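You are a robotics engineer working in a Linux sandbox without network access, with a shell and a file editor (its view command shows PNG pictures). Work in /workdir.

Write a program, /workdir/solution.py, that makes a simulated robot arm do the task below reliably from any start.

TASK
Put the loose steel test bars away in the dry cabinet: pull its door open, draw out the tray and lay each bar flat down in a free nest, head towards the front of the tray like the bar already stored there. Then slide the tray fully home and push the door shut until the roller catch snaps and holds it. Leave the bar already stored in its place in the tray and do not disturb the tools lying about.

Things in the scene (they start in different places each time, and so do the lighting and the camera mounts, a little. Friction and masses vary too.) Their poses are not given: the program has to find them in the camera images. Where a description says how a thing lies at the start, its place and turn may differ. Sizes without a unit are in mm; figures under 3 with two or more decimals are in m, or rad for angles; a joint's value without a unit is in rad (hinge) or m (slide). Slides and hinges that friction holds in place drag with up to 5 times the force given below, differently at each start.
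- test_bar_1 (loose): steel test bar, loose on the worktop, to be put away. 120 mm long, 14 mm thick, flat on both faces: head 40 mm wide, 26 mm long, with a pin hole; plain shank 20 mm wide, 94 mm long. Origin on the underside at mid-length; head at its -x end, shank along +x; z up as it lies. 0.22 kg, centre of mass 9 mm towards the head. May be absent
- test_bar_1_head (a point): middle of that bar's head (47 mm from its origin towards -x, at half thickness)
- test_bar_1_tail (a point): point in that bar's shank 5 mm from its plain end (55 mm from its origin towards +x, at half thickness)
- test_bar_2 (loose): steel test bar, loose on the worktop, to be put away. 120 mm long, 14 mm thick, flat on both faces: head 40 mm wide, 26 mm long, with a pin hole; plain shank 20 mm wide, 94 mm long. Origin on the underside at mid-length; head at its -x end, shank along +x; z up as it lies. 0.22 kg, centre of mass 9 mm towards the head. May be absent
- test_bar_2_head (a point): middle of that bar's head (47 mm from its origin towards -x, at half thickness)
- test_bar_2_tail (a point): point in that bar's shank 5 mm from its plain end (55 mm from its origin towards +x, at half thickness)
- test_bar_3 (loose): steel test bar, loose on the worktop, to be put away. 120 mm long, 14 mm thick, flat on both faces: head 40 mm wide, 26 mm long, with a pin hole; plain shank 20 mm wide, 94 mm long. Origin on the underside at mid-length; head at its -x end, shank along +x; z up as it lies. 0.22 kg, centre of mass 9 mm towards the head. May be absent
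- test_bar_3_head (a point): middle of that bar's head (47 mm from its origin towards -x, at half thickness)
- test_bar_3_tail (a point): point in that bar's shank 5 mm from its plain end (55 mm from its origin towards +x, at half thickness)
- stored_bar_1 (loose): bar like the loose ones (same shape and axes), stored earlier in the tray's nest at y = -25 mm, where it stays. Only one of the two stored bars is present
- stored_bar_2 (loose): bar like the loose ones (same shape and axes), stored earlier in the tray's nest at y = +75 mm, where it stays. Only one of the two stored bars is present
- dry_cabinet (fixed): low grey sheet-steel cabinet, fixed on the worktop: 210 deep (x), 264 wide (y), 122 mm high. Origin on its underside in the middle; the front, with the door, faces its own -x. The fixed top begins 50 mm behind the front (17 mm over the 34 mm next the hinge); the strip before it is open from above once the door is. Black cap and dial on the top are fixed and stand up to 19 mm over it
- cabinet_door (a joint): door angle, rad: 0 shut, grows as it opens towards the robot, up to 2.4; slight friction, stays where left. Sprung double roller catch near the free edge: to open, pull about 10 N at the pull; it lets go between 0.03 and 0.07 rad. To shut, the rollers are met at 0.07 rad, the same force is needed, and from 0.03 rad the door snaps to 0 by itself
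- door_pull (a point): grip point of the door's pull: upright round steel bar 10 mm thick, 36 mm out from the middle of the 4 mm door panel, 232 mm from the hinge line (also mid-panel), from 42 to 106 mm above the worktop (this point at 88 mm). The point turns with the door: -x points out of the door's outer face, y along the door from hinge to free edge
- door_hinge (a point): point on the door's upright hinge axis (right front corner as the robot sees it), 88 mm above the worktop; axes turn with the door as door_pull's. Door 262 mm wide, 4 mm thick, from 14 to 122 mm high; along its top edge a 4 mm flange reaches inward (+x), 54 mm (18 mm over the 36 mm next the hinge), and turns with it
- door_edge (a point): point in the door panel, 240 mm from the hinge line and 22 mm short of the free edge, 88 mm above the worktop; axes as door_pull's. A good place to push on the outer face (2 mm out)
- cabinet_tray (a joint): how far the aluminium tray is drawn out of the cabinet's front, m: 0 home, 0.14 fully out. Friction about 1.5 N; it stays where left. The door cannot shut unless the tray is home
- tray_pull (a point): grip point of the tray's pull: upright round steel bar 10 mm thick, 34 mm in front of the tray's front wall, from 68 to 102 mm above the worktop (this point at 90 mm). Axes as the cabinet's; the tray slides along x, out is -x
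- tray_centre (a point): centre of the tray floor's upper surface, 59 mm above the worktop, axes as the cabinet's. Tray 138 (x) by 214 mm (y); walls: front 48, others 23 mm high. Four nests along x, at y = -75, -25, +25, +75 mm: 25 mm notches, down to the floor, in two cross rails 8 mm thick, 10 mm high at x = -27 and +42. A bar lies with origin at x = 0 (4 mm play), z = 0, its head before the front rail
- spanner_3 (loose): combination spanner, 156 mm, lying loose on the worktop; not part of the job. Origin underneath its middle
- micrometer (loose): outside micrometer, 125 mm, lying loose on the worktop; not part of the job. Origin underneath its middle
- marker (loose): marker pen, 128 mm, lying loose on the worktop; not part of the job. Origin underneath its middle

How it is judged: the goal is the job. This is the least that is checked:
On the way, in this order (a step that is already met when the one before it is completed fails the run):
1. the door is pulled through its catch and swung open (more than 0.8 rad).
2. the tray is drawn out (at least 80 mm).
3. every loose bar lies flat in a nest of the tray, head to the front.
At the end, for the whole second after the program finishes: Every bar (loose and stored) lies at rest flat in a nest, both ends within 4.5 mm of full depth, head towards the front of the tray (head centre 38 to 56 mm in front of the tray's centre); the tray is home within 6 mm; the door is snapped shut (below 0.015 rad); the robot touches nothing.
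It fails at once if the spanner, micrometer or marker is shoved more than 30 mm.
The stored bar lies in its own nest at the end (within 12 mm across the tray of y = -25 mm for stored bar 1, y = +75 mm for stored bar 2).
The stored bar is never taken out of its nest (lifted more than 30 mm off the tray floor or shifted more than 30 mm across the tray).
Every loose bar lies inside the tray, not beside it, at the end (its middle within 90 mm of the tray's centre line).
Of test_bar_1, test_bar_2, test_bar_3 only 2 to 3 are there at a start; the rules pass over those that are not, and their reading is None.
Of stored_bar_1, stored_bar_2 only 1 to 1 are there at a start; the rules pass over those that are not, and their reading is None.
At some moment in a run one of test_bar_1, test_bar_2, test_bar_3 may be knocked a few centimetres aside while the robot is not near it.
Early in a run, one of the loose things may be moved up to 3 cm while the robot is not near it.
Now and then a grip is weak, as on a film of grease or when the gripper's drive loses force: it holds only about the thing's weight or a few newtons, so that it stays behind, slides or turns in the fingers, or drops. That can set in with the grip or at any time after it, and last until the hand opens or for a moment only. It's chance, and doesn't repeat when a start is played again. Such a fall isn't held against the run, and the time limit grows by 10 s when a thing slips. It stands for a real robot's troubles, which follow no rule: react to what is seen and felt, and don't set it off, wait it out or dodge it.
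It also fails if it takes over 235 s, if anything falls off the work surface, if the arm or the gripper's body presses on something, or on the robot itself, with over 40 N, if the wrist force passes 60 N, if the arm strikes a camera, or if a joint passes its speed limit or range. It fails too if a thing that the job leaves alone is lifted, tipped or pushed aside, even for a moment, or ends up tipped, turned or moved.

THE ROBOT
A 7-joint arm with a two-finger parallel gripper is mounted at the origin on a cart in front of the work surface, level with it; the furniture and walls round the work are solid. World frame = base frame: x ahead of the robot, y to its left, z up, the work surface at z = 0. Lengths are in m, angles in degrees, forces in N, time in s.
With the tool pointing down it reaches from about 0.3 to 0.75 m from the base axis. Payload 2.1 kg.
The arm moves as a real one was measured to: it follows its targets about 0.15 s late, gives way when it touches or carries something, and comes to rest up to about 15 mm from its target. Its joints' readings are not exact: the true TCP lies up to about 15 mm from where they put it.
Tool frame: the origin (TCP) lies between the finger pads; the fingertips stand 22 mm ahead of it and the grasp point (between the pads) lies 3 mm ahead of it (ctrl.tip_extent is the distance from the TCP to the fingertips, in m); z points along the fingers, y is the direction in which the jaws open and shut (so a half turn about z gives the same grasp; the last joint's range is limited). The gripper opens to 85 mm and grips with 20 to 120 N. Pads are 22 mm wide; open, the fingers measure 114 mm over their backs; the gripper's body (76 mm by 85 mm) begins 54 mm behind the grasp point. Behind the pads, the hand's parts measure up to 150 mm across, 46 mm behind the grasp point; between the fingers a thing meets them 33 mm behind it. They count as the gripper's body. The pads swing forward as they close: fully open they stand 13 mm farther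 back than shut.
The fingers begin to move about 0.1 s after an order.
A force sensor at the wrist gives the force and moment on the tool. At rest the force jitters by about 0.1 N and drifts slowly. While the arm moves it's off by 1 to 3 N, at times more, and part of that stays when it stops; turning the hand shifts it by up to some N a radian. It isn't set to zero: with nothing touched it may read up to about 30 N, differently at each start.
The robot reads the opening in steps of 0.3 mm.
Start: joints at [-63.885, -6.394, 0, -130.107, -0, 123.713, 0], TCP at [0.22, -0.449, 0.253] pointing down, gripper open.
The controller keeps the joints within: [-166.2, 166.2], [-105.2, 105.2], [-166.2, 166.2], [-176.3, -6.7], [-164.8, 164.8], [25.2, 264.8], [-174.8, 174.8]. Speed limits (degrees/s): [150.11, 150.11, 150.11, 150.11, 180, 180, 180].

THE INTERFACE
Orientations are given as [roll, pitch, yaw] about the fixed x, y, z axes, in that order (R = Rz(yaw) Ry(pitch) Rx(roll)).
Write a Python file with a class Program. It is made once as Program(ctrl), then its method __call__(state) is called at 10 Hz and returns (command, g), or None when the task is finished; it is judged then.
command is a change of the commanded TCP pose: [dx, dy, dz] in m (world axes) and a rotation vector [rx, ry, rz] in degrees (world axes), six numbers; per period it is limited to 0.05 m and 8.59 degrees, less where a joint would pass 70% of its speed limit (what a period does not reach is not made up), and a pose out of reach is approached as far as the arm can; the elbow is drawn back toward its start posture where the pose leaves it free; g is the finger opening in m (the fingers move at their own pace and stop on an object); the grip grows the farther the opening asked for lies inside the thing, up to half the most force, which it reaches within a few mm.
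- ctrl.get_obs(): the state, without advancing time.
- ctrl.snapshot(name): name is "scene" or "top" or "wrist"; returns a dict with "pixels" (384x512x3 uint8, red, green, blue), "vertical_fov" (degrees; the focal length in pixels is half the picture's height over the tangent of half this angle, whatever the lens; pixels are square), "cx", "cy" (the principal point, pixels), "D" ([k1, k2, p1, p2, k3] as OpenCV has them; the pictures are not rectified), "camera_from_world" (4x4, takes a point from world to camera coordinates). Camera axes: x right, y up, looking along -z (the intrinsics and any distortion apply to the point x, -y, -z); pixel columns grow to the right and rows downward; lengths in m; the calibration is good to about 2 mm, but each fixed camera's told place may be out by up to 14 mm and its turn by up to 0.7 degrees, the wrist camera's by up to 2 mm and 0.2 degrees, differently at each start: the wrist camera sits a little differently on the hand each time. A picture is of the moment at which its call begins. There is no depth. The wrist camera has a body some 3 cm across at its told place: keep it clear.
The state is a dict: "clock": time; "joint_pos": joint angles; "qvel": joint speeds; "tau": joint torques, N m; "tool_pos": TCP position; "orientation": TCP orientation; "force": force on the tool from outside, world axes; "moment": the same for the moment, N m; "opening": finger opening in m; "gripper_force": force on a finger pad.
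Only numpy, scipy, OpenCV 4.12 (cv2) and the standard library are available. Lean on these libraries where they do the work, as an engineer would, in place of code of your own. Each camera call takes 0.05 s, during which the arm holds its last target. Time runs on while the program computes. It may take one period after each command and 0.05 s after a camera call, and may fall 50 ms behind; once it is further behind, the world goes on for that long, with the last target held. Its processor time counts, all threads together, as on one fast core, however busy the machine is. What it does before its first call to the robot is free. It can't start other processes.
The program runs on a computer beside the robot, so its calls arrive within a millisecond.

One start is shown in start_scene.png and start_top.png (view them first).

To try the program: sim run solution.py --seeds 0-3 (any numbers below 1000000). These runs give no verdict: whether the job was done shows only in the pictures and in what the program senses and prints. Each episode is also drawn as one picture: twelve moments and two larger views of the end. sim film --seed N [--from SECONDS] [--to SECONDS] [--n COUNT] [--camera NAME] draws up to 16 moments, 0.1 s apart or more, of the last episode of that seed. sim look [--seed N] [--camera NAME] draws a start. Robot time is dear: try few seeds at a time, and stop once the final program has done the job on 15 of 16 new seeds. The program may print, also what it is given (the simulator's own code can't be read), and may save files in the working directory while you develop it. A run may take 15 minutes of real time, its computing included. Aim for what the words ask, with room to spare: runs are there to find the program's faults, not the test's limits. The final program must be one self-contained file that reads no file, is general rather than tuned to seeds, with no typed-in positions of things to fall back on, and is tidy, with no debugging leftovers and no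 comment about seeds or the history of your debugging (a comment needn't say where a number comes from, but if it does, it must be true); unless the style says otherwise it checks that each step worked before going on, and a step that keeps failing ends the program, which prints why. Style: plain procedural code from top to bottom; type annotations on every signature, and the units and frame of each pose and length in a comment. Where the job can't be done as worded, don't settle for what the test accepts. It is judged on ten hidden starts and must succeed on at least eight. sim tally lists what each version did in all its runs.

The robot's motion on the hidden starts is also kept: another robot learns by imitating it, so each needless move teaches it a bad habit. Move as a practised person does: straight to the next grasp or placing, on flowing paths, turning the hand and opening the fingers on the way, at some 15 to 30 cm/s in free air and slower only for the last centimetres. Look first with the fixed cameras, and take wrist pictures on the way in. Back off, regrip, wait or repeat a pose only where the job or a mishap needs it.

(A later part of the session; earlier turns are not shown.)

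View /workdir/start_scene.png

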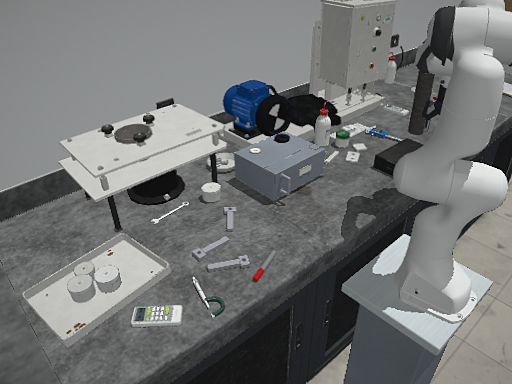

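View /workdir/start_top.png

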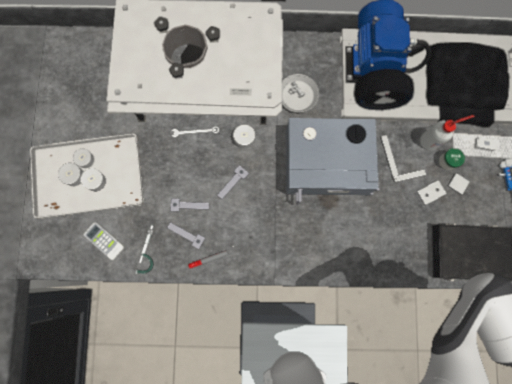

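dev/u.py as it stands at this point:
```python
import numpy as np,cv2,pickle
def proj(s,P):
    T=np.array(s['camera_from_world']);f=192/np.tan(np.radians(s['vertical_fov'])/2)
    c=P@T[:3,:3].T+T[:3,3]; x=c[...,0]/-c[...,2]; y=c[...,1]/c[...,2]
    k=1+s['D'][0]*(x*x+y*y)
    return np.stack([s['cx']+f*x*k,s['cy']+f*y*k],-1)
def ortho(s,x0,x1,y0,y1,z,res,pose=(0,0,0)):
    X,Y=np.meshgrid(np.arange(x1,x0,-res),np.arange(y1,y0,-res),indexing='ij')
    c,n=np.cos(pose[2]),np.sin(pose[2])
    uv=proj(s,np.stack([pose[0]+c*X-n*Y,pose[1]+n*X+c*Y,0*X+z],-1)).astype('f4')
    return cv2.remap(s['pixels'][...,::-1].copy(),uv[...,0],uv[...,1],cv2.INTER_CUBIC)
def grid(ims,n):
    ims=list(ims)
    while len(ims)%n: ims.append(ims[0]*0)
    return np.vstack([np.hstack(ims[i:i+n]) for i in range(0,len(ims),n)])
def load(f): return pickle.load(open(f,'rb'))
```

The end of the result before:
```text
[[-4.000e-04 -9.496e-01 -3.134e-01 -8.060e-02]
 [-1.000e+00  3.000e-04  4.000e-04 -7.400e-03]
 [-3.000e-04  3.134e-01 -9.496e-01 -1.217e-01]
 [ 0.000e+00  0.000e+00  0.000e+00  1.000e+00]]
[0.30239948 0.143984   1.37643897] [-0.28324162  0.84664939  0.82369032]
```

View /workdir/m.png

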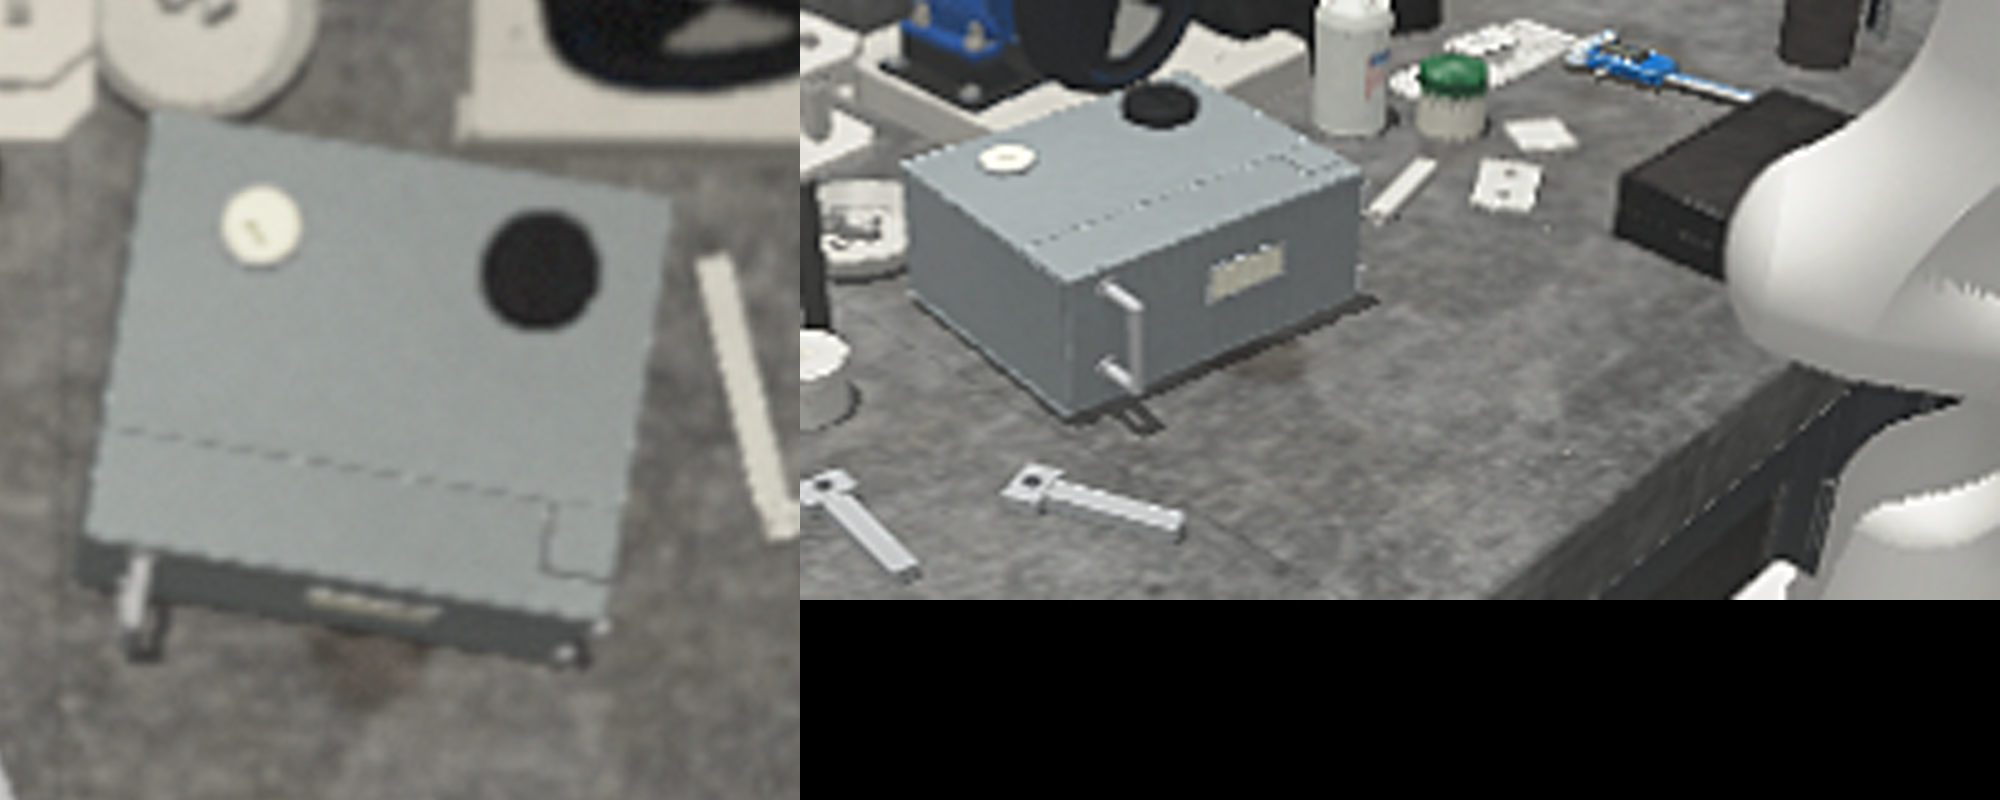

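```bash
cd /workdir; cat > dev/probe1.py <<'E'
import pickle,numpy as np
from scipy.spatial.transform import Rotation as R
class Program:
    def __init__(s,ctrl):
        s.c=ctrl; s.g=s.run(); s.log=[]; s.snaps=[]
    def __call__(s,st):
        s.st=st
        r=next(s.g,None)
        if r is None: pickle.dump((s.log,s.snaps),open('/workdir/data/p1.pkl','wb'))
        return r
    def go(s,p,T,g,snap=0,hold=8):
        p=np.array(p); p0=s.p.copy(); n=int(T*10)
        for i in range(1,n+1+hold):
            u=min(i/n,1); u=u*u*(3-2*u); q=p0+(p-p0)*u; d=q-s.p; s.p=q
            if (snap and i%snap==0) or i==n+hold:
                a=s.c.snapshot('wrist'); a['state']=s.st; s.snaps.append(a)
            s.log.append((q,s.st))
            yield [d[0],d[1],d[2],0,0,d[3]],g
    def run(s):
        s.p=np.array([0.22,-0.449,0.253,-63.885])
        yield from s.go([0.54,0.02,0.24,-9],2.8,0.04,0,12)
        yield from s.go([0.54,0.03,0.15,-9],1.,0.04,4,12)
        yield from s.go([0.54,0.03,0.155,-9],.3,0.02,0,6)
        yield from s.go([0.54,0.035,0.155,-9],.3,0.0,0,6)
        yield from s.go([0.50,0.11,0.14,200-15],2.,0.05,0,8)
        yield from s.go([0.50,0.11,0.06,200-15],1.,0.05,4,8)
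        yield from s.go([0.46,0.32,0.12,-25],2.5,0.05,0,8)
        yield from s.go([0.46,0.32,0.06,-25],1,0.05,0,8)
E
sed -i 's/200-15/165/g' dev/probe1.py
sim run dev/probe1.py --seeds 0; cd dev; python3 -c "
from u import *
log,sn=load('../data/p1.pkl')
np.set_printoptions(precision=1,suppress=True,linewidth=200)
for q,s in log: print('%.2f'%s['clock'],q[:3]*1e3,'%.1f'%q[3],(s['tool_pos']-q[:3])*1e3,s['orientation'],s['force'],'%.1f'%(s['opening']*1e3),s['joint_pos'][[0,2,4,6]])
cv2.imwrite('../m.png',grid([a['pixels'][...,::-1] for a in sn],4))
"
```

View /workdir/m.png

```text
seed 0: ran (19.85 s)
  peaks (forces smoothed over 0.04 s; joint_speed as a share of its limit): {'wrist_N': 0.91, 'joint_speed': 0.54}
seed 0 drawn, picture: /workdir/pics/film_17_0.png
1 run
0.00 [ 221.2 -447.2  253. ] -63.7 [-1.2 -1.6 -2. ] [180.    0.3 -63.9] [ 2.6  4.8 -8.1] 85.4 [-63.9   0.    0.    0. ]
0.10 [ 224.7 -442.2  252.8] -63.1 [-4.6 -6.7 -1.9] [-180.     0.3  -63.9] [ 2.6  4.7 -8.1] 85.4 [-63.9   0.    0.    0. ]
0.20 [ 230.2 -434.   252.6] -62.1 [-10.2 -14.8  -1.7] [180.    0.3 -63.9] [ 2.1  4.8 -8.1] 73.2 [-63.9   0.    0.   -0. ]
0.30 [ 237.7 -423.   252.3] -60.8 [-16.  -24.9  -1.5] [180.    0.3 -63.7] [ 1.5  4.2 -7.7] 59.0 [-63.9   0.2   0.    0. ]
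0.40 [ 247.  -409.5  251.9] -59.3 [-19.9 -34.3  -2.5] [179.9   0.5 -62.9] [ 1.2  4.1 -7.5] 44.1 [-63.5   0.7  -0.   -0. ]
0.50 [ 257.8 -393.6  251.5] -57.4 [-22.4 -41.8  -4.2] [179.9   0.8 -61.6] [ 2.   4.2 -7.9] 40.0 [-62.9   1.3   0.    0. ]
0.60 [ 270.  -375.7  251. ] -55.3 [-24.8 -47.7  -4.9] [179.7   1.  -59.9] [ 1.4  4.  -8.3] 40.0 [-62.    2.1   0.    0. ]
0.70 [ 283.4 -356.   250.4] -53.0 [-27.5 -52.6  -4.5] [179.6   1.1 -57.9] [ 1.1  4.2 -8.1] 40.0 [-60.9   3.1   0.1   0. ]
0.80 [ 297.9 -334.8  249.8] -50.5 [-30.  -56.1  -3.7] [179.6   1.2 -55.8] [ 1.3  4.6 -8.8] 40.0 [-59.6   4.1   0.4   0. ]
0.90 [ 313.3 -312.3  249.2] -47.9 [-32.2 -58.7  -3. ] [179.7   1.2 -53.4] [ 1.1  3.8 -8.4] 40.0 [-58.1   5.3   0.8   0. ]
1.00 [ 329.4 -288.7  248.6] -45.1 [-34.1 -60.5  -2.5] [179.7   1.3 -50.9] [ 2.   4.7 -9. ] 40.0 [-56.4   6.6   1.4   0.1]
1.10 [ 345.9 -264.4  247.9] -42.3 [-35.7 -61.7  -2.2] [179.7   1.4 -48.3] [ 1.8  4.5 -8.5] 40.0 [-54.5   7.9   1.9   0.4]
1.20 [ 362.9 -239.6  247.2] -39.4 [-37.  -62.4  -1.9] [179.7   1.4 -45.7] [ 2.6  5.6 -8.7] 40.0 [-52.4   9.4   2.6   0.9]
1.30 [ 380.  -214.5  246.5] -36.4 [-38.  -62.5  -1.6] [179.7   1.4 -42.9] [ 0.2  4.4 -8.5] 40.0 [-50.1  10.9   3.2   1.4]
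1.40 [ 397.1 -189.4  245.8] -33.5 [-38.9 -62.   -1.2] [179.7   1.4 -40. ] [ 1.5  6.2 -8.7] 40.0 [-47.8  12.4   3.8   2. ]
1.50 [ 414.1 -164.6  245.1] -30.6 [-39.7 -61.   -0.8] [179.7   1.4 -37.1] [ 2.2  5.6 -7.9] 40.0 [-45.3  13.9   4.3   2.6]
1.60 [ 430.6 -140.3  244.4] -27.8 [-40.9 -59.3  -0.7] [179.6   1.3 -34.2] [ 1.7  5.6 -7.9] 40.0 [-42.9  15.4   4.8   3.4]
1.70 [ 446.7 -116.7  243.8] -25.0 [-42.8 -57.2  -0.3] [179.5   1.  -31.3] [ 1.3  4.8 -8.4] 40.0 [-40.4  16.8   5.1   4.1]
1.80 [462.1 -94.2 243.2] -22.4 [-44.4 -54.7   0.5] [179.3   0.5 -28.4] [ 0.2  5.4 -8.7] 40.0 [-38.1  18.2   5.2   4.9]
1.90 [476.6 -73.  242.6] -19.9 [-44.3 -51.9   1.7] [179.3   0.2 -25.7] [ 1.5  4.4 -8.1] 40.0 [-35.8  19.5   5.2   5.7]
2.00 [490.  -53.3 242. ] -17.6 [-42.6 -48.3   2.4] [179.5  -0.  -23. ] [ 1.1  4.5 -7.8] 40.0 [-33.7  20.6   5.2   6.4]
2.10 [502.2 -35.4 241.5] -15.5 [-39.9 -43.8   2.4] [179.9  -0.1 -20.6] [ 0.7  4.7 -7.2] 40.0 [-31.8  21.5   5.2   6.9]
2.20 [513.  -19.5 241.1] -13.6 [-36.8 -38.6   1.9] [-179.6    0.   -18.3] [-0.2  4.3 -8.1] 40.0 [-29.9  22.3   5.    7.5]
2.30 [522.3  -6.  240.7] -12.0 [-33.1 -33.7   1.4] [-179.4    0.   -16.1] [ 0.9  5.6 -7.5] 40.0 [-28.1  22.8   4.4   8.1]
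2.40 [529.8   5.  240.4] -10.8 [-28.7 -28.3   0.9] [-179.3   -0.   -14.1] [ 1.   4.5 -8.9] 40.0 [-26.4  23.1   3.6   8.6]
2.50 [535.3  13.2 240.2] -9.8 [-23.7 -22.2   0.3] [-179.3   -0.1  -12.4] [ 0.5  4.6 -8.5] 40.0 [-24.8  23.3   2.8   9.2]
2.60 [538.8  18.2 240. ] -9.2 [-18.  -15.4  -0.4] [-179.2   -0.2  -10.9] [ 0.5  3.9 -8.3] 40.0 [-23.4  23.3   2.    9.5]
2.70 [540.  20. 240.] -9.0 [-11.7  -7.6  -1.2] [-179.2   -0.2   -9.6] [ 0.8  5.2 -8.9] 40.0 [-22.3  23.3   1.4   9.8]
2.80 [540.  20. 240.] -9.0 [-6.1 -0.7 -2. ] [-179.1   -0.3   -8.8] [ 1.4  4.8 -8.9] 40.0 [-21.4  23.2   1.   10. ]
2.90 [540.  20. 240.] -9.0 [-2.8  2.5 -2.6] [-179.1   -0.3   -8.3] [ 1.2  4.5 -8. ] 40.0 [-20.6  22.7   0.7  10. ]
3.00 [540.  20. 240.] -9.0 [-1.4  2.4 -3. ] [-179.1   -0.3   -8.2] [ 0.7  4.  -8.2] 40.0 [-19.9  22.    0.6  10. ]
3.10 [540.  20. 240.] -9.0 [-1.1  1.3 -3.1] [-179.1   -0.3   -8.3] [ 1.   4.5 -8.2] 40.0 [-19.2  21.2   0.5  10. ]
3.20 [540.  20. 240.] -9.0 [-1.  1. -3.] [-179.1   -0.3   -8.3] [ 0.7  4.1 -8.3] 40.0 [-18.5  20.5   0.5  10. ]
3.30 [540.  20. 240.] -9.0 [-1.   1.3 -3. ] [-179.2   -0.3   -8.3] [ 0.7  4.3 -8.3] 40.0 [-17.7  19.8   0.5  10. ]
3.40 [540.  20. 240.] -9.0 [-1.   1.5 -3.1] [-179.2   -0.3   -8.3] [ 0.6  4.2 -8.2] 40.0 [-17.   19.1   0.5  10. ]
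3.50 [540.  20. 240.] -9.0 [-1.   1.4 -3.1] [-179.2   -0.3   -8.3] [ 0.6  4.4 -8.2] 40.0 [-16.4  18.4   0.5  10. ]
3.60 [540.  20. 240.] -9.0 [-1.   1.3 -3.1] [-179.2   -0.3   -8.3] [ 0.4  4.4 -8.3] 40.0 [-15.8  17.8   0.5  10. ]
3.70 [540.  20. 240.] -9.0 [-1.   1.3 -3.1] [-179.2   -0.3   -8.3] [ 0.5  4.3 -8.3] 40.0 [-15.1  17.2   0.5  10. ]
3.80 [540.  20. 240.] -9.0 [-1.   1.3 -3.1] [-179.2   -0.3   -8.3] [ 0.6  4.3 -8.3] 40.0 [-14.6  16.6   0.5  10. ]
3.90 [540.  20. 240.] -9.0 [-1.   1.3 -3.1] [-179.2   -0.3   -8.3] [ 0.6  4.2 -8.4] 40.0 [-14.   16.    0.5  10. ]
4.05 [540.   20.3 237.5] -9.0 [-1.   1.  -0.6] [-179.2   -0.3   -8.3] [ 0.5  4.3 -8.4] 40.0 [-13.3  15.3   0.5  10. ]
4.15 [540.   21.  230.6] -9.0 [-1.   0.2  6.2] [-179.2   -0.3   -8.3] [ 0.4  4.5 -8.2] 40.0 [-12.9  14.9   0.5  10. ]
4.25 [540.   22.2 220.6] -9.0 [-1.  -0.8 16. ] [-179.2   -0.3   -8.3] [ 0.7  4.1 -7.6] 40.0 [-12.4  14.5   0.5  10. ]
4.35 [540.   23.5 208.3] -9.0 [-1.5 -1.6 25.7] [-179.2   -0.    -8.2] [ 0.6  3.8 -8. ] 40.0 [-11.9  14.    0.5  10. ]
4.50 [540.  25. 195.] -9.0 [-3.3 -1.6 28.1] [-179.3    1.    -8. ] [ 0.7  4.3 -8.4] 40.0 [-11.2  13.4   0.4  10.1]
4.60 [540.   26.5 181.7] -9.0 [-3.  -2.2 32.2] [-179.2    1.2   -8. ] [ 1.2  4.6 -7.5] 40.0 [-10.8  13.1   0.3  10.2]
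4.70 [540.   27.8 169.4] -9.0 [-3.1 -2.3 32.2] [-179.2    1.3   -8. ] [ 0.5  3.4 -7.3] 40.0 [-10.3  12.8   0.   10.5]
4.80 [540.   29.  159.4] -9.0 [-3.6 -1.8 28.1] [-179.3    1.4   -8. ] [ 0.3  3.9 -8.5] 40.0 [-9.7 12.4 -0.3 10.8]
4.95 [540.   29.7 152.5] -9.0 [-3.6 -0.2 15.6] [-179.2    1.5   -8. ] [ 0.9  4.5 -9. ] 40.0 [-8.9 11.9 -0.7 11.3]
5.05 [540.  30. 150.] -9.0 [-2.7  0.2 10.6] [-179.2    1.4   -8. ] [ 0.8  4.  -8.3] 40.0 [-8.6 11.6 -0.9 11.5]
5.15 [540.  30. 150.] -9.0 [-2.5  0.8  4.4] [-179.2    1.4   -8. ] [-0.4  3.9 -8.9] 40.0 [-8.1 11.2 -1.  11.7]
5.25 [540.  30. 150.] -9.0 [-2.5  1.4 -0.5] [-179.2    1.4   -8. ] [ 0.5  3.5 -8.4] 40.0 [-7.7 10.8 -1.1 11.8]
5.40 [540.  30. 150.] -9.0 [-2.   1.5 -2.4] [-179.3    1.3   -8. ] [ 0.5  4.6 -8.1] 40.0 [-7.2 10.3 -1.1 11.8]
5.50 [540.  30. 150.] -9.0 [-1.7  1.4 -2.4] [-179.3    1.2   -8. ] [ 0.5  4.2 -8.3] 40.0 [-6.9 10.1 -1.1 11.8]
5.60 [540.  30. 150.] -9.0 [-1.7  1.2 -2.5] [-179.3    1.2   -8. ] [ 0.5  4.2 -8.1] 40.0 [-6.6  9.8 -1.1 11.8]
5.70 [540.  30. 150.] -9.0 [-1.6  1.1 -2.5] [-179.4    1.2   -8. ] [ 0.5  4.3 -8.1] 40.0 [-6.3  9.4 -1.1 11.8]
5.85 [540.  30. 150.] -9.0 [-1.6  1.  -2.6] [-179.5    1.2   -8. ] [ 0.7  4.3 -8.2] 40.0 [-5.9  9.  -1.1 11.8]
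5.95 [540.  30. 150.] -9.0 [-1.6  0.9 -2.7] [-179.5    1.2   -8. ] [ 0.9  4.3 -8.1] 40.0 [-5.7  8.8 -1.1 11.8]
6.05 [540.  30. 150.] -9.0 [-1.6  0.7 -2.7] [-179.5    1.2   -8. ] [ 0.6  4.3 -8.1] 40.0 [-5.4  8.5 -1.1 11.8]
6.15 [540.  30. 150.] -9.0 [-1.6  0.6 -2.8] [-179.6    1.2   -8. ] [ 0.7  4.4 -8.2] 40.0 [-5.1  8.3 -1.1 11.8]
6.30 [540.  30. 150.] -9.0 [-1.5  0.5 -2.8] [-179.6    1.2   -8. ] [ 0.6  4.3 -8.2] 40.0 [-4.8  7.9 -1.1 11.8]
6.40 [540.  30. 150.] -9.0 [-1.5  0.4 -2.9] [-179.7    1.2   -8. ] [ 0.7  4.3 -8.2] 40.0 [-4.6  7.7 -1.1 11.8]
6.55 [540.   30.  151.3] -9.0 [-1.5  0.2 -4.2] [-179.7    1.1   -8. ] [ 0.6  4.3 -8.1] 40.0 [-4.3  7.4 -1.1 11.8]
6.65 [540.   30.  153.7] -9.0 [-1.5  0.2 -6.6] [-179.7    1.1   -8. ] [ 0.7  4.4 -8.2] 40.0 [-4.1  7.2 -1.1 11.8]
6.75 [540.  30. 155.] -9.0 [-1.5  0.1 -8. ] [-179.8    1.1   -8. ] [ 0.8  4.5 -8.1] 26.8 [-3.9  7.  -1.1 11.8]
6.85 [540.  30. 155.] -9.0 [-1.4  0.  -7.9] [-179.8    1.1   -8. ] [ 0.9  4.4 -8.1] 20.0 [-3.7  6.8 -1.1 11.8]
6.95 [540.  30. 155.] -9.0 [-1.1 -0.  -6.9] [-179.8    1.    -8. ] [ 0.4  4.4 -7.9] 20.0 [-3.5  6.6 -1.1 11.8]
7.05 [540.  30. 155.] -9.0 [-0.7 -0.1 -5.8] [-179.9    0.9   -8. ] [ 0.6  4.1 -8. ] 20.0 [-3.3  6.4 -1.1 11.8]
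7.15 [540.  30. 155.] -9.0 [-0.5 -0.2 -5.2] [-179.9    0.8   -8. ] [ 0.5  4.5 -8.1] 20.0 [-3.1  6.2 -1.1 11.8]
7.25 [540.  30. 155.] -9.0 [-0.5 -0.3 -5.2] [-179.9    0.8   -8. ] [ 0.5  4.5 -8.3] 20.0 [-2.9  6.  -1.1 11.8]
7.35 [540.  30. 155.] -9.0 [-0.5 -0.4 -5.3] [-179.9    0.8   -8. ] [ 0.8  4.5 -8.1] 20.0 [-2.7  5.8 -1.1 11.8]
7.50 [540.   31.3 155. ] -9.0 [-0.5 -1.8 -5.3] [-180.     0.8   -8. ] [ 0.7  4.3 -8.2] 20.0 [-2.5  5.6 -1.1 11.8]
7.60 [540.   33.7 155. ] -9.0 [-0.5 -4.2 -5.3] [180.    0.8  -8. ] [ 0.7  4.3 -8.3] 20.0 [-2.3  5.5 -1.1 11.8]
7.70 [540.  35. 155.] -9.0 [-0.5 -5.1 -5.3] [180.    0.8  -7.9] [ 0.7  4.3 -8.4] 6.8 [-2.2  5.4 -1.1 11.8]
7.80 [540.  35. 155.] -9.0 [-0.6 -3.4 -5.4] [180.    0.8  -7.8] [ 0.9  4.5 -8.2] 0.0 [-1.9  5.3 -1.1 11.8]
7.90 [540.  35. 155.] -9.0 [-0.8 -1.2 -5.4] [180.    0.8  -7.7] [ 0.7  4.8 -8. ] 0.0 [-1.6  5.2 -1.1 12. ]
8.00 [540.  35. 155.] -9.0 [-0.8 -0.  -5.4] [179.9   0.8  -7.6] [ 0.5  4.4 -8.2] 0.0 [-1.4  5.1 -1.1 12. ]
8.10 [540.  35. 155.] -9.0 [-0.8 -0.4 -5.4] [179.9   0.8  -7.7] [ 0.8  4.5 -7.9] 0.0 [-1.2  4.9 -1.1 12. ]
8.20 [540.  35. 155.] -9.0 [-0.8 -1.1 -5.4] [179.9   0.8  -7.7] [ 0.6  4.2 -8.2] 0.0 [-1.1  4.8 -1.1 12. ]
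8.30 [540.  35. 155.] -9.0 [-0.8 -1.3 -5.4] [179.9   0.8  -7.7] [ 0.7  4.2 -8.2] 0.0 [-1.   4.6 -1.1 12. ]
8.45 [539.7  35.5 154.9] -7.7 [-0.5 -1.7 -5.3] [179.8   0.8  -7.7] [ 0.5  4.3 -7.9] 0.0 [-0.8  4.5 -1.1 12. ]
8.55 [538.9  37.1 154.6] -4.1 [ 0.3 -3.2 -5.1] [179.8   0.8  -7.7] [ 0.5  4.2 -8.1] 0.0 [-0.7  4.4 -1.1 12. ]
8.65 [537.6  39.6 154.1] 1.6 [ 1.6 -5.2 -4.6] [179.8   0.8  -7.6] [ 0.6  3.5 -8.3] 13.2 [-0.6  4.3 -1.1 12. ]
8.75 [535.8  42.8 153.4] 9.1 [ 3.2 -6.8 -3.9] [179.8   0.8  -6.5] [ 1.2  4.3 -8. ] 28.1 [-0.5  4.3 -1.1 11.1]
8.85 [533.8  46.7 152.7] 18.2 [ 5.2 -8.5 -3.1] [179.9   0.8  -2.9] [-0.1  4.3 -8.7] 43.4 [-0.2  4.3 -1.1  7.7]
8.95 [531.4  51.2 151.8] 28.6 [  7.3 -10.7  -2.3] [179.9   0.8   2.7] [-0.9  2.8 -8.6] 49.8 [-0.   4.4 -1.1  2.3]
9.05 [528.7  56.1 150.8] 40.0 [  8.9 -12.2  -1.9] [-179.9    0.9   10. ] [-0.4  2.6 -7.6] 49.8 [-0.   4.7 -1.1 -4.6]
9.15 [525.9  61.4 149.7] 52.2 [  9.5 -12.7  -2.3] [-179.7    1.    18.1] [ 0.9  3.3 -7.7] 49.8 [ -0.    5.2  -1.1 -12.2]
9.25 [523.   66.9 148.6] 65.0 [  9.6 -12.8  -2.8] [-179.3    1.2   26.5] [ 0.4  2.9 -8. ] 49.8 [ -0.    5.8  -1.1 -20. ]
9.35 [520.   72.5 147.5] 78.0 [  9.7 -12.8  -2.9] [-179.1    1.2   35. ] [ 0.6  2.7 -8.3] 49.8 [ -0.    6.4  -1.1 -28. ]
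9.45 [517.   78.1 146.4] 91.0 [  9.7 -12.8  -2.8] [-178.8    1.    43.6] [ 0.4  2.5 -7.3] 49.8 [ -0.    7.   -1.1 -35.9]
9.55 [514.1  83.6 145.3] 103.8 [  9.4 -12.7  -2.7] [-178.6    0.8   52.2] [ 0.6  2.2 -8.7] 49.8 [ -0.    7.6  -1.1 -43.8]
9.65 [511.3  88.9 144.2] 116.0 [  9.  -12.3  -2.7] [-178.5    0.6   60.7] [ 1.3  0.9 -7.8] 49.8 [  0.    8.2  -1.1 -51.8]
9.75 [508.6  93.8 143.2] 127.4 [  8.4 -11.6  -2.9] [-178.3    0.3   69.3] [ 0.4  1.  -8.1] 49.8 [  0.1   8.8  -1.1 -59.7]
9.85 [506.2  98.3 142.3] 137.8 [  7.7 -10.6  -3.1] [-178.3    0.    77.9] [ 0.4  1.3 -7.7] 49.8 [  0.2   9.3  -1.1 -67.6]
9.95 [504.2 102.2 141.6] 146.9 [ 6.9 -9.3 -3.4] [-178.3   -0.2   86.4] [ 0.4  1.7 -8.8] 49.8 [  0.3   9.8  -1.1 -75.6]
10.05 [502.4 105.4 140.9] 154.4 [ 5.9 -7.8 -3.7] [-178.3   -0.5   95. ] [ 1.   2.2 -8.6] 49.8 [  0.5  10.2  -1.1 -83.6]
10.15 [501.1 107.9 140.4] 160.1 [ 4.8 -6.1 -4.1] [-178.3   -0.8  103.6] [ 1.4  2.1 -9. ] 49.8 [  0.6  10.5  -1.1 -91.7]
10.25 [500.3 109.5 140.1] 163.7 [ 3.6 -4.2 -4.5] [-178.4   -1.   111.6] [ 0.3  1.2 -8.1] 49.8 [  0.8  10.8  -1.1 -99.3]
10.35 [500. 110. 140.] 165.0 [ 2.2 -2.1 -4.9] [-178.6   -1.2  118.5] [ 1.8 -0.1 -8.8] 49.8 [   1.    10.9   -1.1 -105.9]
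10.45 [500. 110. 140.] 165.0 [ 1.  -0.3 -5.3] [-178.6   -1.3  123.7] [ 1.8  1.4 -8.7] 49.8 [   1.2   10.9   -1.1 -110.9]
10.55 [500. 110. 140.] 165.0 [ 0.3  1.  -5.5] [-178.7   -1.4  126.9] [ 2.4  0.7 -8. ] 49.8 [   1.3   10.9   -1.1 -113.9]
10.65 [500. 110. 140.] 165.0 [ 0.   1.8 -5.5] [-178.8   -1.4  128.3] [ 2.5  0.4 -7.9] 49.8 [   1.4   10.9   -1.1 -115.2]
10.75 [500. 110. 140.] 165.0 [-0.   2.2 -5.4] [-178.8   -1.4  128.9] [ 2.1  0.6 -8. ] 49.8 [   1.5   10.9   -1.1 -115.8]
10.85 [500. 110. 140.] 165.0 [-0.1  2.2 -5.4] [-178.8   -1.4  129.1] [ 2.1  0.6 -8.3] 49.8 [   1.7   10.7   -1.1 -116. ]
10.95 [500. 110. 140.] 165.0 [-0.   2.  -5.5] [-178.7   -1.3  129.2] [ 2.3  0.7 -8.3] 49.8 [   2.1   10.4   -1.1 -116.1]
11.05 [500. 110. 140.] 165.0 [ 0.   1.8 -5.5] [-178.7   -1.3  129.3] [ 2.4  0.8 -8.3] 49.8 [   2.4   10.    -1.1 -116.1]
11.15 [500. 110. 140.] 165.0 [ 0.1  1.7 -5.5] [-178.7   -1.3  129.3] [ 2.1  0.7 -8.6] 49.8 [   2.7    9.7   -1.1 -116.1]
11.30 [500.  110.  137.8] 165.0 [ 0.1  1.6 -3.3] [-178.7   -1.2  129.3] [ 2.1  0.6 -8.3] 49.8 [   3.1    9.3   -1.1 -116.2]
11.40 [500.  110.  131.7] 165.0 [0.1 1.6 2.8] [-178.7   -1.2  129.3] [ 2.1  0.6 -8.2] 49.8 [   3.4    9.    -1.1 -116.2]
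11.50 [500.  110.  122.7] 165.0 [-0.1  1.4 11.3] [-178.7   -1.1  129.3] [ 2.3  0.8 -8.6] 49.8 [   3.6    8.8   -1.1 -116.2]
11.60 [500.  110.  111.8] 165.0 [-1.4  0.9 20.2] [-178.7   -1.1  129.3] [ 2.2  0.8 -7.6] 49.8 [   3.9    8.5   -1.1 -116.2]
11.75 [500. 110. 100.] 165.0 [-4.4  0.4 24.2] [-178.8   -1.1  129.3] [ 2.2 -0.  -7.9] 49.8 [   4.4    8.    -1.1 -116.2]
11.85 [500.  110.   88.2] 165.0 [-5.2  0.5 29. ] [-178.9   -1.1  129.3] [ 1.9  0.3 -7.2] 49.8 [   4.6    7.8   -1.1 -116.2]
11.95 [500.  110.   77.3] 165.0 [-5.6  0.6 29.7] [-179.    -1.2  129.3] [ 3.4  0.2 -8.1] 49.8 [   4.9    7.5   -1.1 -116.2]
12.05 [500.  110.   68.3] 165.0 [-6.   0.4 26.1] [-179.    -1.2  129.4] [ 2.1  1.  -9. ] 49.8 [   5.1    7.1   -1.3 -116.2]
12.20 [500.  110.   62.2] 165.0 [-6.   0.5 14.1] [-179.    -1.3  129.5] [ 2.4  0.3 -8.1] 49.8 [   5.5    6.7   -1.6 -116.2]
12.30 [500. 110.  60.] 165.0 [-5.8  0.5  8.6] [-179.    -1.3  129.6] [ 2.   1.  -8.7] 49.8 [   5.7    6.4   -1.7 -116.2]
12.40 [500. 110.  60.] 165.0 [-5.6  0.6  3. ] [-179.1   -1.3  129.7] [ 1.6  1.  -8.9] 49.8 [   6.     6.2   -1.8 -116.2]
12.50 [500. 110.  60.] 165.0 [-5.6  0.6 -1.1] [-179.1   -1.3  129.7] [ 2.3  1.2 -8.5] 49.8 [   6.2    5.9   -1.8 -116.2]
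12.65 [500. 110.  60.] 165.0 [-5.4  0.7 -2.8] [-179.1   -1.2  129.7] [ 2.3  0.9 -7.9] 49.8 [   6.5    5.7   -1.8 -116.2]
12.75 [500. 110.  60.] 165.0 [-5.1  0.7 -2.8] [-179.2   -1.2  129.7] [ 2.1  0.8 -8. ] 49.8 [   6.6    5.5   -1.8 -116.2]
12.85 [500. 110.  60.] 165.0 [-5.1  0.6 -2.8] [-179.1   -1.1  129.7] [ 2.2  0.9 -8.1] 49.8 [   6.8    5.4   -1.8 -116.2]
12.95 [500. 110.  60.] 165.0 [-5.   0.5 -2.8] [-179.1   -1.1  129.7] [ 2.2  0.7 -8.2] 49.8 [   6.9    5.2   -1.8 -116.2]
13.10 [500. 110.  60.] 165.0 [-5.   0.3 -2.9] [-179.1   -1.   129.7] [ 2.4  0.9 -8.2] 49.8 [   7.2    5.    -1.8 -116.2]
13.20 [500. 110.  60.] 165.0 [-5.   0.3 -2.9] [-179.1   -1.   129.7] [ 2.4  0.9 -7.9] 49.8 [   7.3    4.9   -1.8 -116.2]
13.35 [499.8 111.   60.3] 164.1 [-4.7 -0.8 -3.2] [-179.1   -1.   129.8] [ 2.3  0.7 -8.1] 49.8 [   7.5    4.7   -1.8 -116.2]
13.45 [499.3 113.8  61.1] 161.5 [-4.2 -3.7 -4. ] [-179.1   -0.9  129.8] [ 2.   0.9 -8. ] 49.8 [   7.6    4.6   -1.8 -116.2]
13.55 [498.4 118.3  62.4] 157.4 [-3.3 -8.3 -5.3] [-179.    -0.9  129.8] [ 2.1  0.8 -8.1] 49.8 [   7.7    4.5   -1.8 -116.2]
13.65 [497.3 124.4  64.1] 152.0 [ -2.3 -13.6  -7.1] [-179.    -0.8  129.2] [ 1.9  0.3 -8.5] 49.8 [   8.2    4.2   -1.8 -115.4]
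13.75 [495.8 131.8  66.2] 145.2 [ -1.3 -18.   -9.1] [-178.9   -0.6  126.8] [ 2.   0.6 -8. ] 49.8 [   9.     3.8   -1.8 -112.6]
13.85 [494.2 140.5  68.7] 137.4 [  0.1 -20.8 -11. ] [-178.9   -0.4  122.8] [ 1.4  0.5 -7.8] 49.8 [  10.2    3.2   -1.8 -107.9]
13.95 [492.3 150.2  71.5] 128.7 [  1.6 -22.6 -12.8] [-179.1   -0.2  117.3] [ 0.6  0.3 -7.8] 49.8 [  11.8    2.6   -1.5 -101.8]
14.05 [490.3 160.7  74.5] 119.1 [  3.1 -24.3 -14.2] [-179.3   -0.   110.7] [ 1.1  1.3 -8.3] 49.8 [ 13.6   1.8  -1.1 -94.4]
14.15 [488.2 172.1  77.7] 108.9 [  4.6 -25.9 -15. ] [-179.6    0.1  102.9] [ 1.1  2.1 -8.4] 49.8 [ 15.6   0.9  -0.7 -85.9]
14.25 [485.9 183.9  81.1] 98.1 [  5.9 -27.1 -15.4] [-180.     0.2   94.7] [ 1.5  0.5 -8.7] 49.8 [ 17.7   0.   -0.3 -76.7]
14.35 [483.6 196.2  84.6] 87.0 [  7.1 -27.8 -15.6] [179.6   0.   86.3] [ 1.1  1.3 -8.4] 49.8 [ 19.8  -0.8   0.  -67.3]
14.45 [481.2 208.7  88.2] 75.7 [  8.3 -28.  -15.7] [179.2  -0.2  77.7] [ 0.5  1.7 -8.9] 49.8 [ 21.9  -1.5   0.4 -57.6]
14.55 [478.8 221.3  91.8] 64.3 [  8.9 -28.2 -15.9] [179.   -0.5  69.2] [ 1.1  1.6 -8.6] 49.8 [ 24.   -2.2   0.6 -47.9]
14.65 [476.4 233.8  95.4] 53.0 [  9.1 -28.1 -15.9] [179.   -0.8  60.6] [-0.2  1.3 -7.9] 49.8 [ 26.   -2.8   0.8 -38.1]
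14.75 [474.1 246.1  98.9] 41.9 [  9.2 -27.7 -15.6] [179.1  -0.9  52. ] [-0.   1.8 -8. ] 49.8 [ 27.9  -3.4   1.  -28.2]
14.85 [471.8 257.9 102.3] 31.1 [  9.1 -26.9 -15.1] [179.3  -1.1  43.4] [-0.7  2.6 -9. ] 49.8 [ 29.8  -3.9   1.2 -18.4]
14.95 [469.7 269.3 105.5] 20.9 [  8.8 -25.8 -14.6] [179.4  -1.3  34.8] [-0.5  2.3 -8.5] 49.8 [31.6 -4.4  1.3 -8.6]
15.05 [467.7 279.8 108.5] 11.3 [  8.5 -24.3 -14. ] [179.6  -1.4  26.2] [-0.5  2.4 -7.4] 49.8 [33.3 -4.9  1.5  1.2]
15.15 [465.8 289.5 111.3] 2.6 [  7.9 -22.6 -13. ] [179.8  -1.4  17.6] [-0.8  4.5 -8.4] 49.8 [35.  -5.4  1.6 10.8]
15.25 [464.2 298.2 113.8] -5.2 [  7.2 -20.6 -11.8] [-179.9   -1.5    9. ] [ 0.6  4.4 -8.6] 49.8 [36.6 -5.9  1.7 20.5]
15.35 [462.7 305.6 115.9] -12.0 [  6.3 -18.3 -10.4] [-179.7   -1.4    0.4] [ 0.9  3.4 -9.2] 49.8 [38.  -6.4  1.9 29.9]
15.45 [461.6 311.7 117.6] -17.4 [  5.3 -15.6  -8.8] [-179.5   -1.4   -7.8] [ 1.3  5.1 -7.4] 49.8 [39.4 -6.8  2.  39. ]
15.55 [460.7 316.2 118.9] -21.5 [  4.1 -12.6  -7.1] [-179.3   -1.3  -15.3] [ 0.6  3.6 -8.7] 49.8 [40.5 -7.2  2.1 47.2]
15.65 [460.2 319.  119.7] -24.1 [ 3.  -9.2 -5.4] [-179.2   -1.2  -21.8] [ 1.8  3.5 -8.5] 49.8 [41.4 -7.5  2.2 54.2]
15.75 [460. 320. 120.] -25.0 [ 1.8 -5.5 -3.6] [-179.    -1.1  -27. ] [ 2.   4.5 -8.2] 49.8 [42.1 -7.7  2.3 59.9]
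15.85 [460. 320. 120.] -25.0 [ 1.  -2.3 -2.3] [-179.    -1.   -30.8] [ 1.4  5.1 -8.2] 49.8 [42.4 -7.7  2.3 64. ]
15.95 [460. 320. 120.] -25.0 [ 0.9 -0.9 -1.9] [-179.    -1.   -33.2] [ 1.5  5.2 -8.2] 49.8 [42.5 -7.7  2.3 66.5]
16.05 [460. 320. 120.] -25.0 [ 1.1 -0.8 -2.1] [-179.    -0.9  -34.3] [ 1.5  4.5 -8.2] 49.8 [42.5 -7.7  2.3 67.6]
16.15 [460. 320. 120.] -25.0 [ 1.1 -0.9 -2.5] [-179.    -0.9  -34.7] [ 1.5  4.8 -8.5] 49.8 [42.5 -7.7  2.3 68. ]
16.25 [460. 320. 120.] -25.0 [ 1.1 -0.9 -2.6] [-179.    -0.9  -34.9] [ 1.6  4.6 -8.2] 49.8 [42.5 -7.7  2.3 68.2]
16.35 [460. 320. 120.] -25.0 [ 1.1 -0.9 -2.5] [-179.    -0.9  -35. ] [ 1.4  4.7 -8.1] 49.8 [42.5 -7.7  2.3 68.3]
16.45 [460. 320. 120.] -25.0 [ 1.1 -0.9 -2.5] [-179.    -0.9  -35. ] [ 1.4  4.7 -8.3] 49.8 [42.5 -7.7  2.3 68.3]
16.55 [460. 320. 120.] -25.0 [ 1.1 -0.9 -2.5] [-179.    -0.9  -35. ] [ 1.4  4.9 -8.2] 49.8 [42.5 -7.7  2.3 68.3]
16.70 [460.  320.  118.3] -25.0 [ 1.1 -0.8 -0.9] [-179.    -0.9  -35.1] [ 1.4  4.8 -8.3] 49.8 [42.3 -7.5  2.3 68.4]
16.80 [460.  320.  113.8] -25.0 [ 1.  -0.7  3.7] [-179.    -0.8  -35.1] [ 1.6  4.8 -8.2] 49.8 [42.2 -7.3  2.3 68.4]
16.90 [460. 320. 107.] -25.0 [ 0.8 -0.6 10. ] [-179.    -0.8  -35.1] [ 2.   4.8 -7.9] 49.8 [41.9 -7.1  2.3 68.4]
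17.00 [460.  320.   98.9] -25.0 [ 0. -1. 16.] [-179.2   -0.7  -35.2] [ 1.6  4.6 -7.6] 49.8 [41.7 -6.9  2.3 68.4]
17.10 [460. 320.  90.] -25.0 [-1.5 -2.1 20. ] [-179.7   -0.5  -35.2] [ 2.1  5.  -7.2] 49.8 [41.4 -6.6  2.3 68.4]
17.20 [460.  320.   81.1] -25.0 [-3.9 -3.9 21.4] [179.6  -0.2 -35.2] [ 1.8  4.3 -8.2] 49.8 [41.1 -6.3  2.3 68.4]
17.30 [460. 320.  73.] -25.0 [-5.4 -5.1 21. ] [179.1  -0.1 -35.2] [ 0.7  5.  -8. ] 49.8 [40.9 -6.   2.3 68.4]
17.40 [460.  320.   66.2] -25.0 [-5.6 -5.4 18.6] [179.   -0.1 -35.1] [ 1.   4.9 -8.3] 49.8 [40.6 -5.7  2.3 68.4]
17.50 [460.  320.   61.7] -25.0 [-5.5 -5.5 14. ] [178.9  -0.1 -35.1] [ 1.5  5.2 -8.4] 49.8 [40.4 -5.5  2.3 68.4]
17.60 [460. 320.  60.] -25.0 [-5.3 -5.5  7.7] [178.9  -0.2 -35.1] [ 1.4  5.2 -9.2] 49.8 [40.1 -5.2  2.3 68.4]
17.70 [460. 320.  60.] -25.0 [-4.9 -5.2  1.6] [178.9  -0.2 -35.1] [ 0.8  4.9 -8.5] 49.8 [39.9 -5.   2.3 68.4]
17.80 [460. 320.  60.] -25.0 [-4.5 -4.9 -1.8] [178.9  -0.2 -35.1] [ 1.6  4.9 -8.2] 49.8 [39.7 -4.8  2.3 68.4]
17.90 [460. 320.  60.] -25.0 [-4.  -4.4 -2.5] [179.   -0.1 -35.1] [ 1.6  5.2 -8.5] 49.8 [39.6 -4.7  2.3 68.4]
18.00 [460. 320.  60.] -25.0 [-3.4 -3.8 -2. ] [179.1  -0.1 -35.1] [ 1.5  5.1 -8. ] 49.8 [39.4 -4.5  2.3 68.5]
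18.10 [460. 320.  60.] -25.0 [-3.2 -3.5 -1.8] [179.1  -0.1 -35.2] [ 1.6  4.8 -8. ] 49.8 [39.3 -4.4  2.3 68.5]
18.20 [460. 320.  60.] -25.0 [-3.3 -3.4 -1.8] [179.1  -0.  -35.2] [ 1.5  4.7 -8.3] 49.8 [39.2 -4.2  2.3 68.5]
18.30 [460. 320.  60.] -25.0 [-3.4 -3.3 -1.8] [179.1   0.  -35.2] [ 1.8  4.6 -8.1] 49.8 [39.  -4.1  2.3 68.5]
18.40 [460. 320.  60.] -25.0 [-3.5 -3.2 -1.9] [179.2   0.1 -35.3] [ 1.6  4.7 -8.2] 49.8 [38.9 -4.   2.3 68.5]
```

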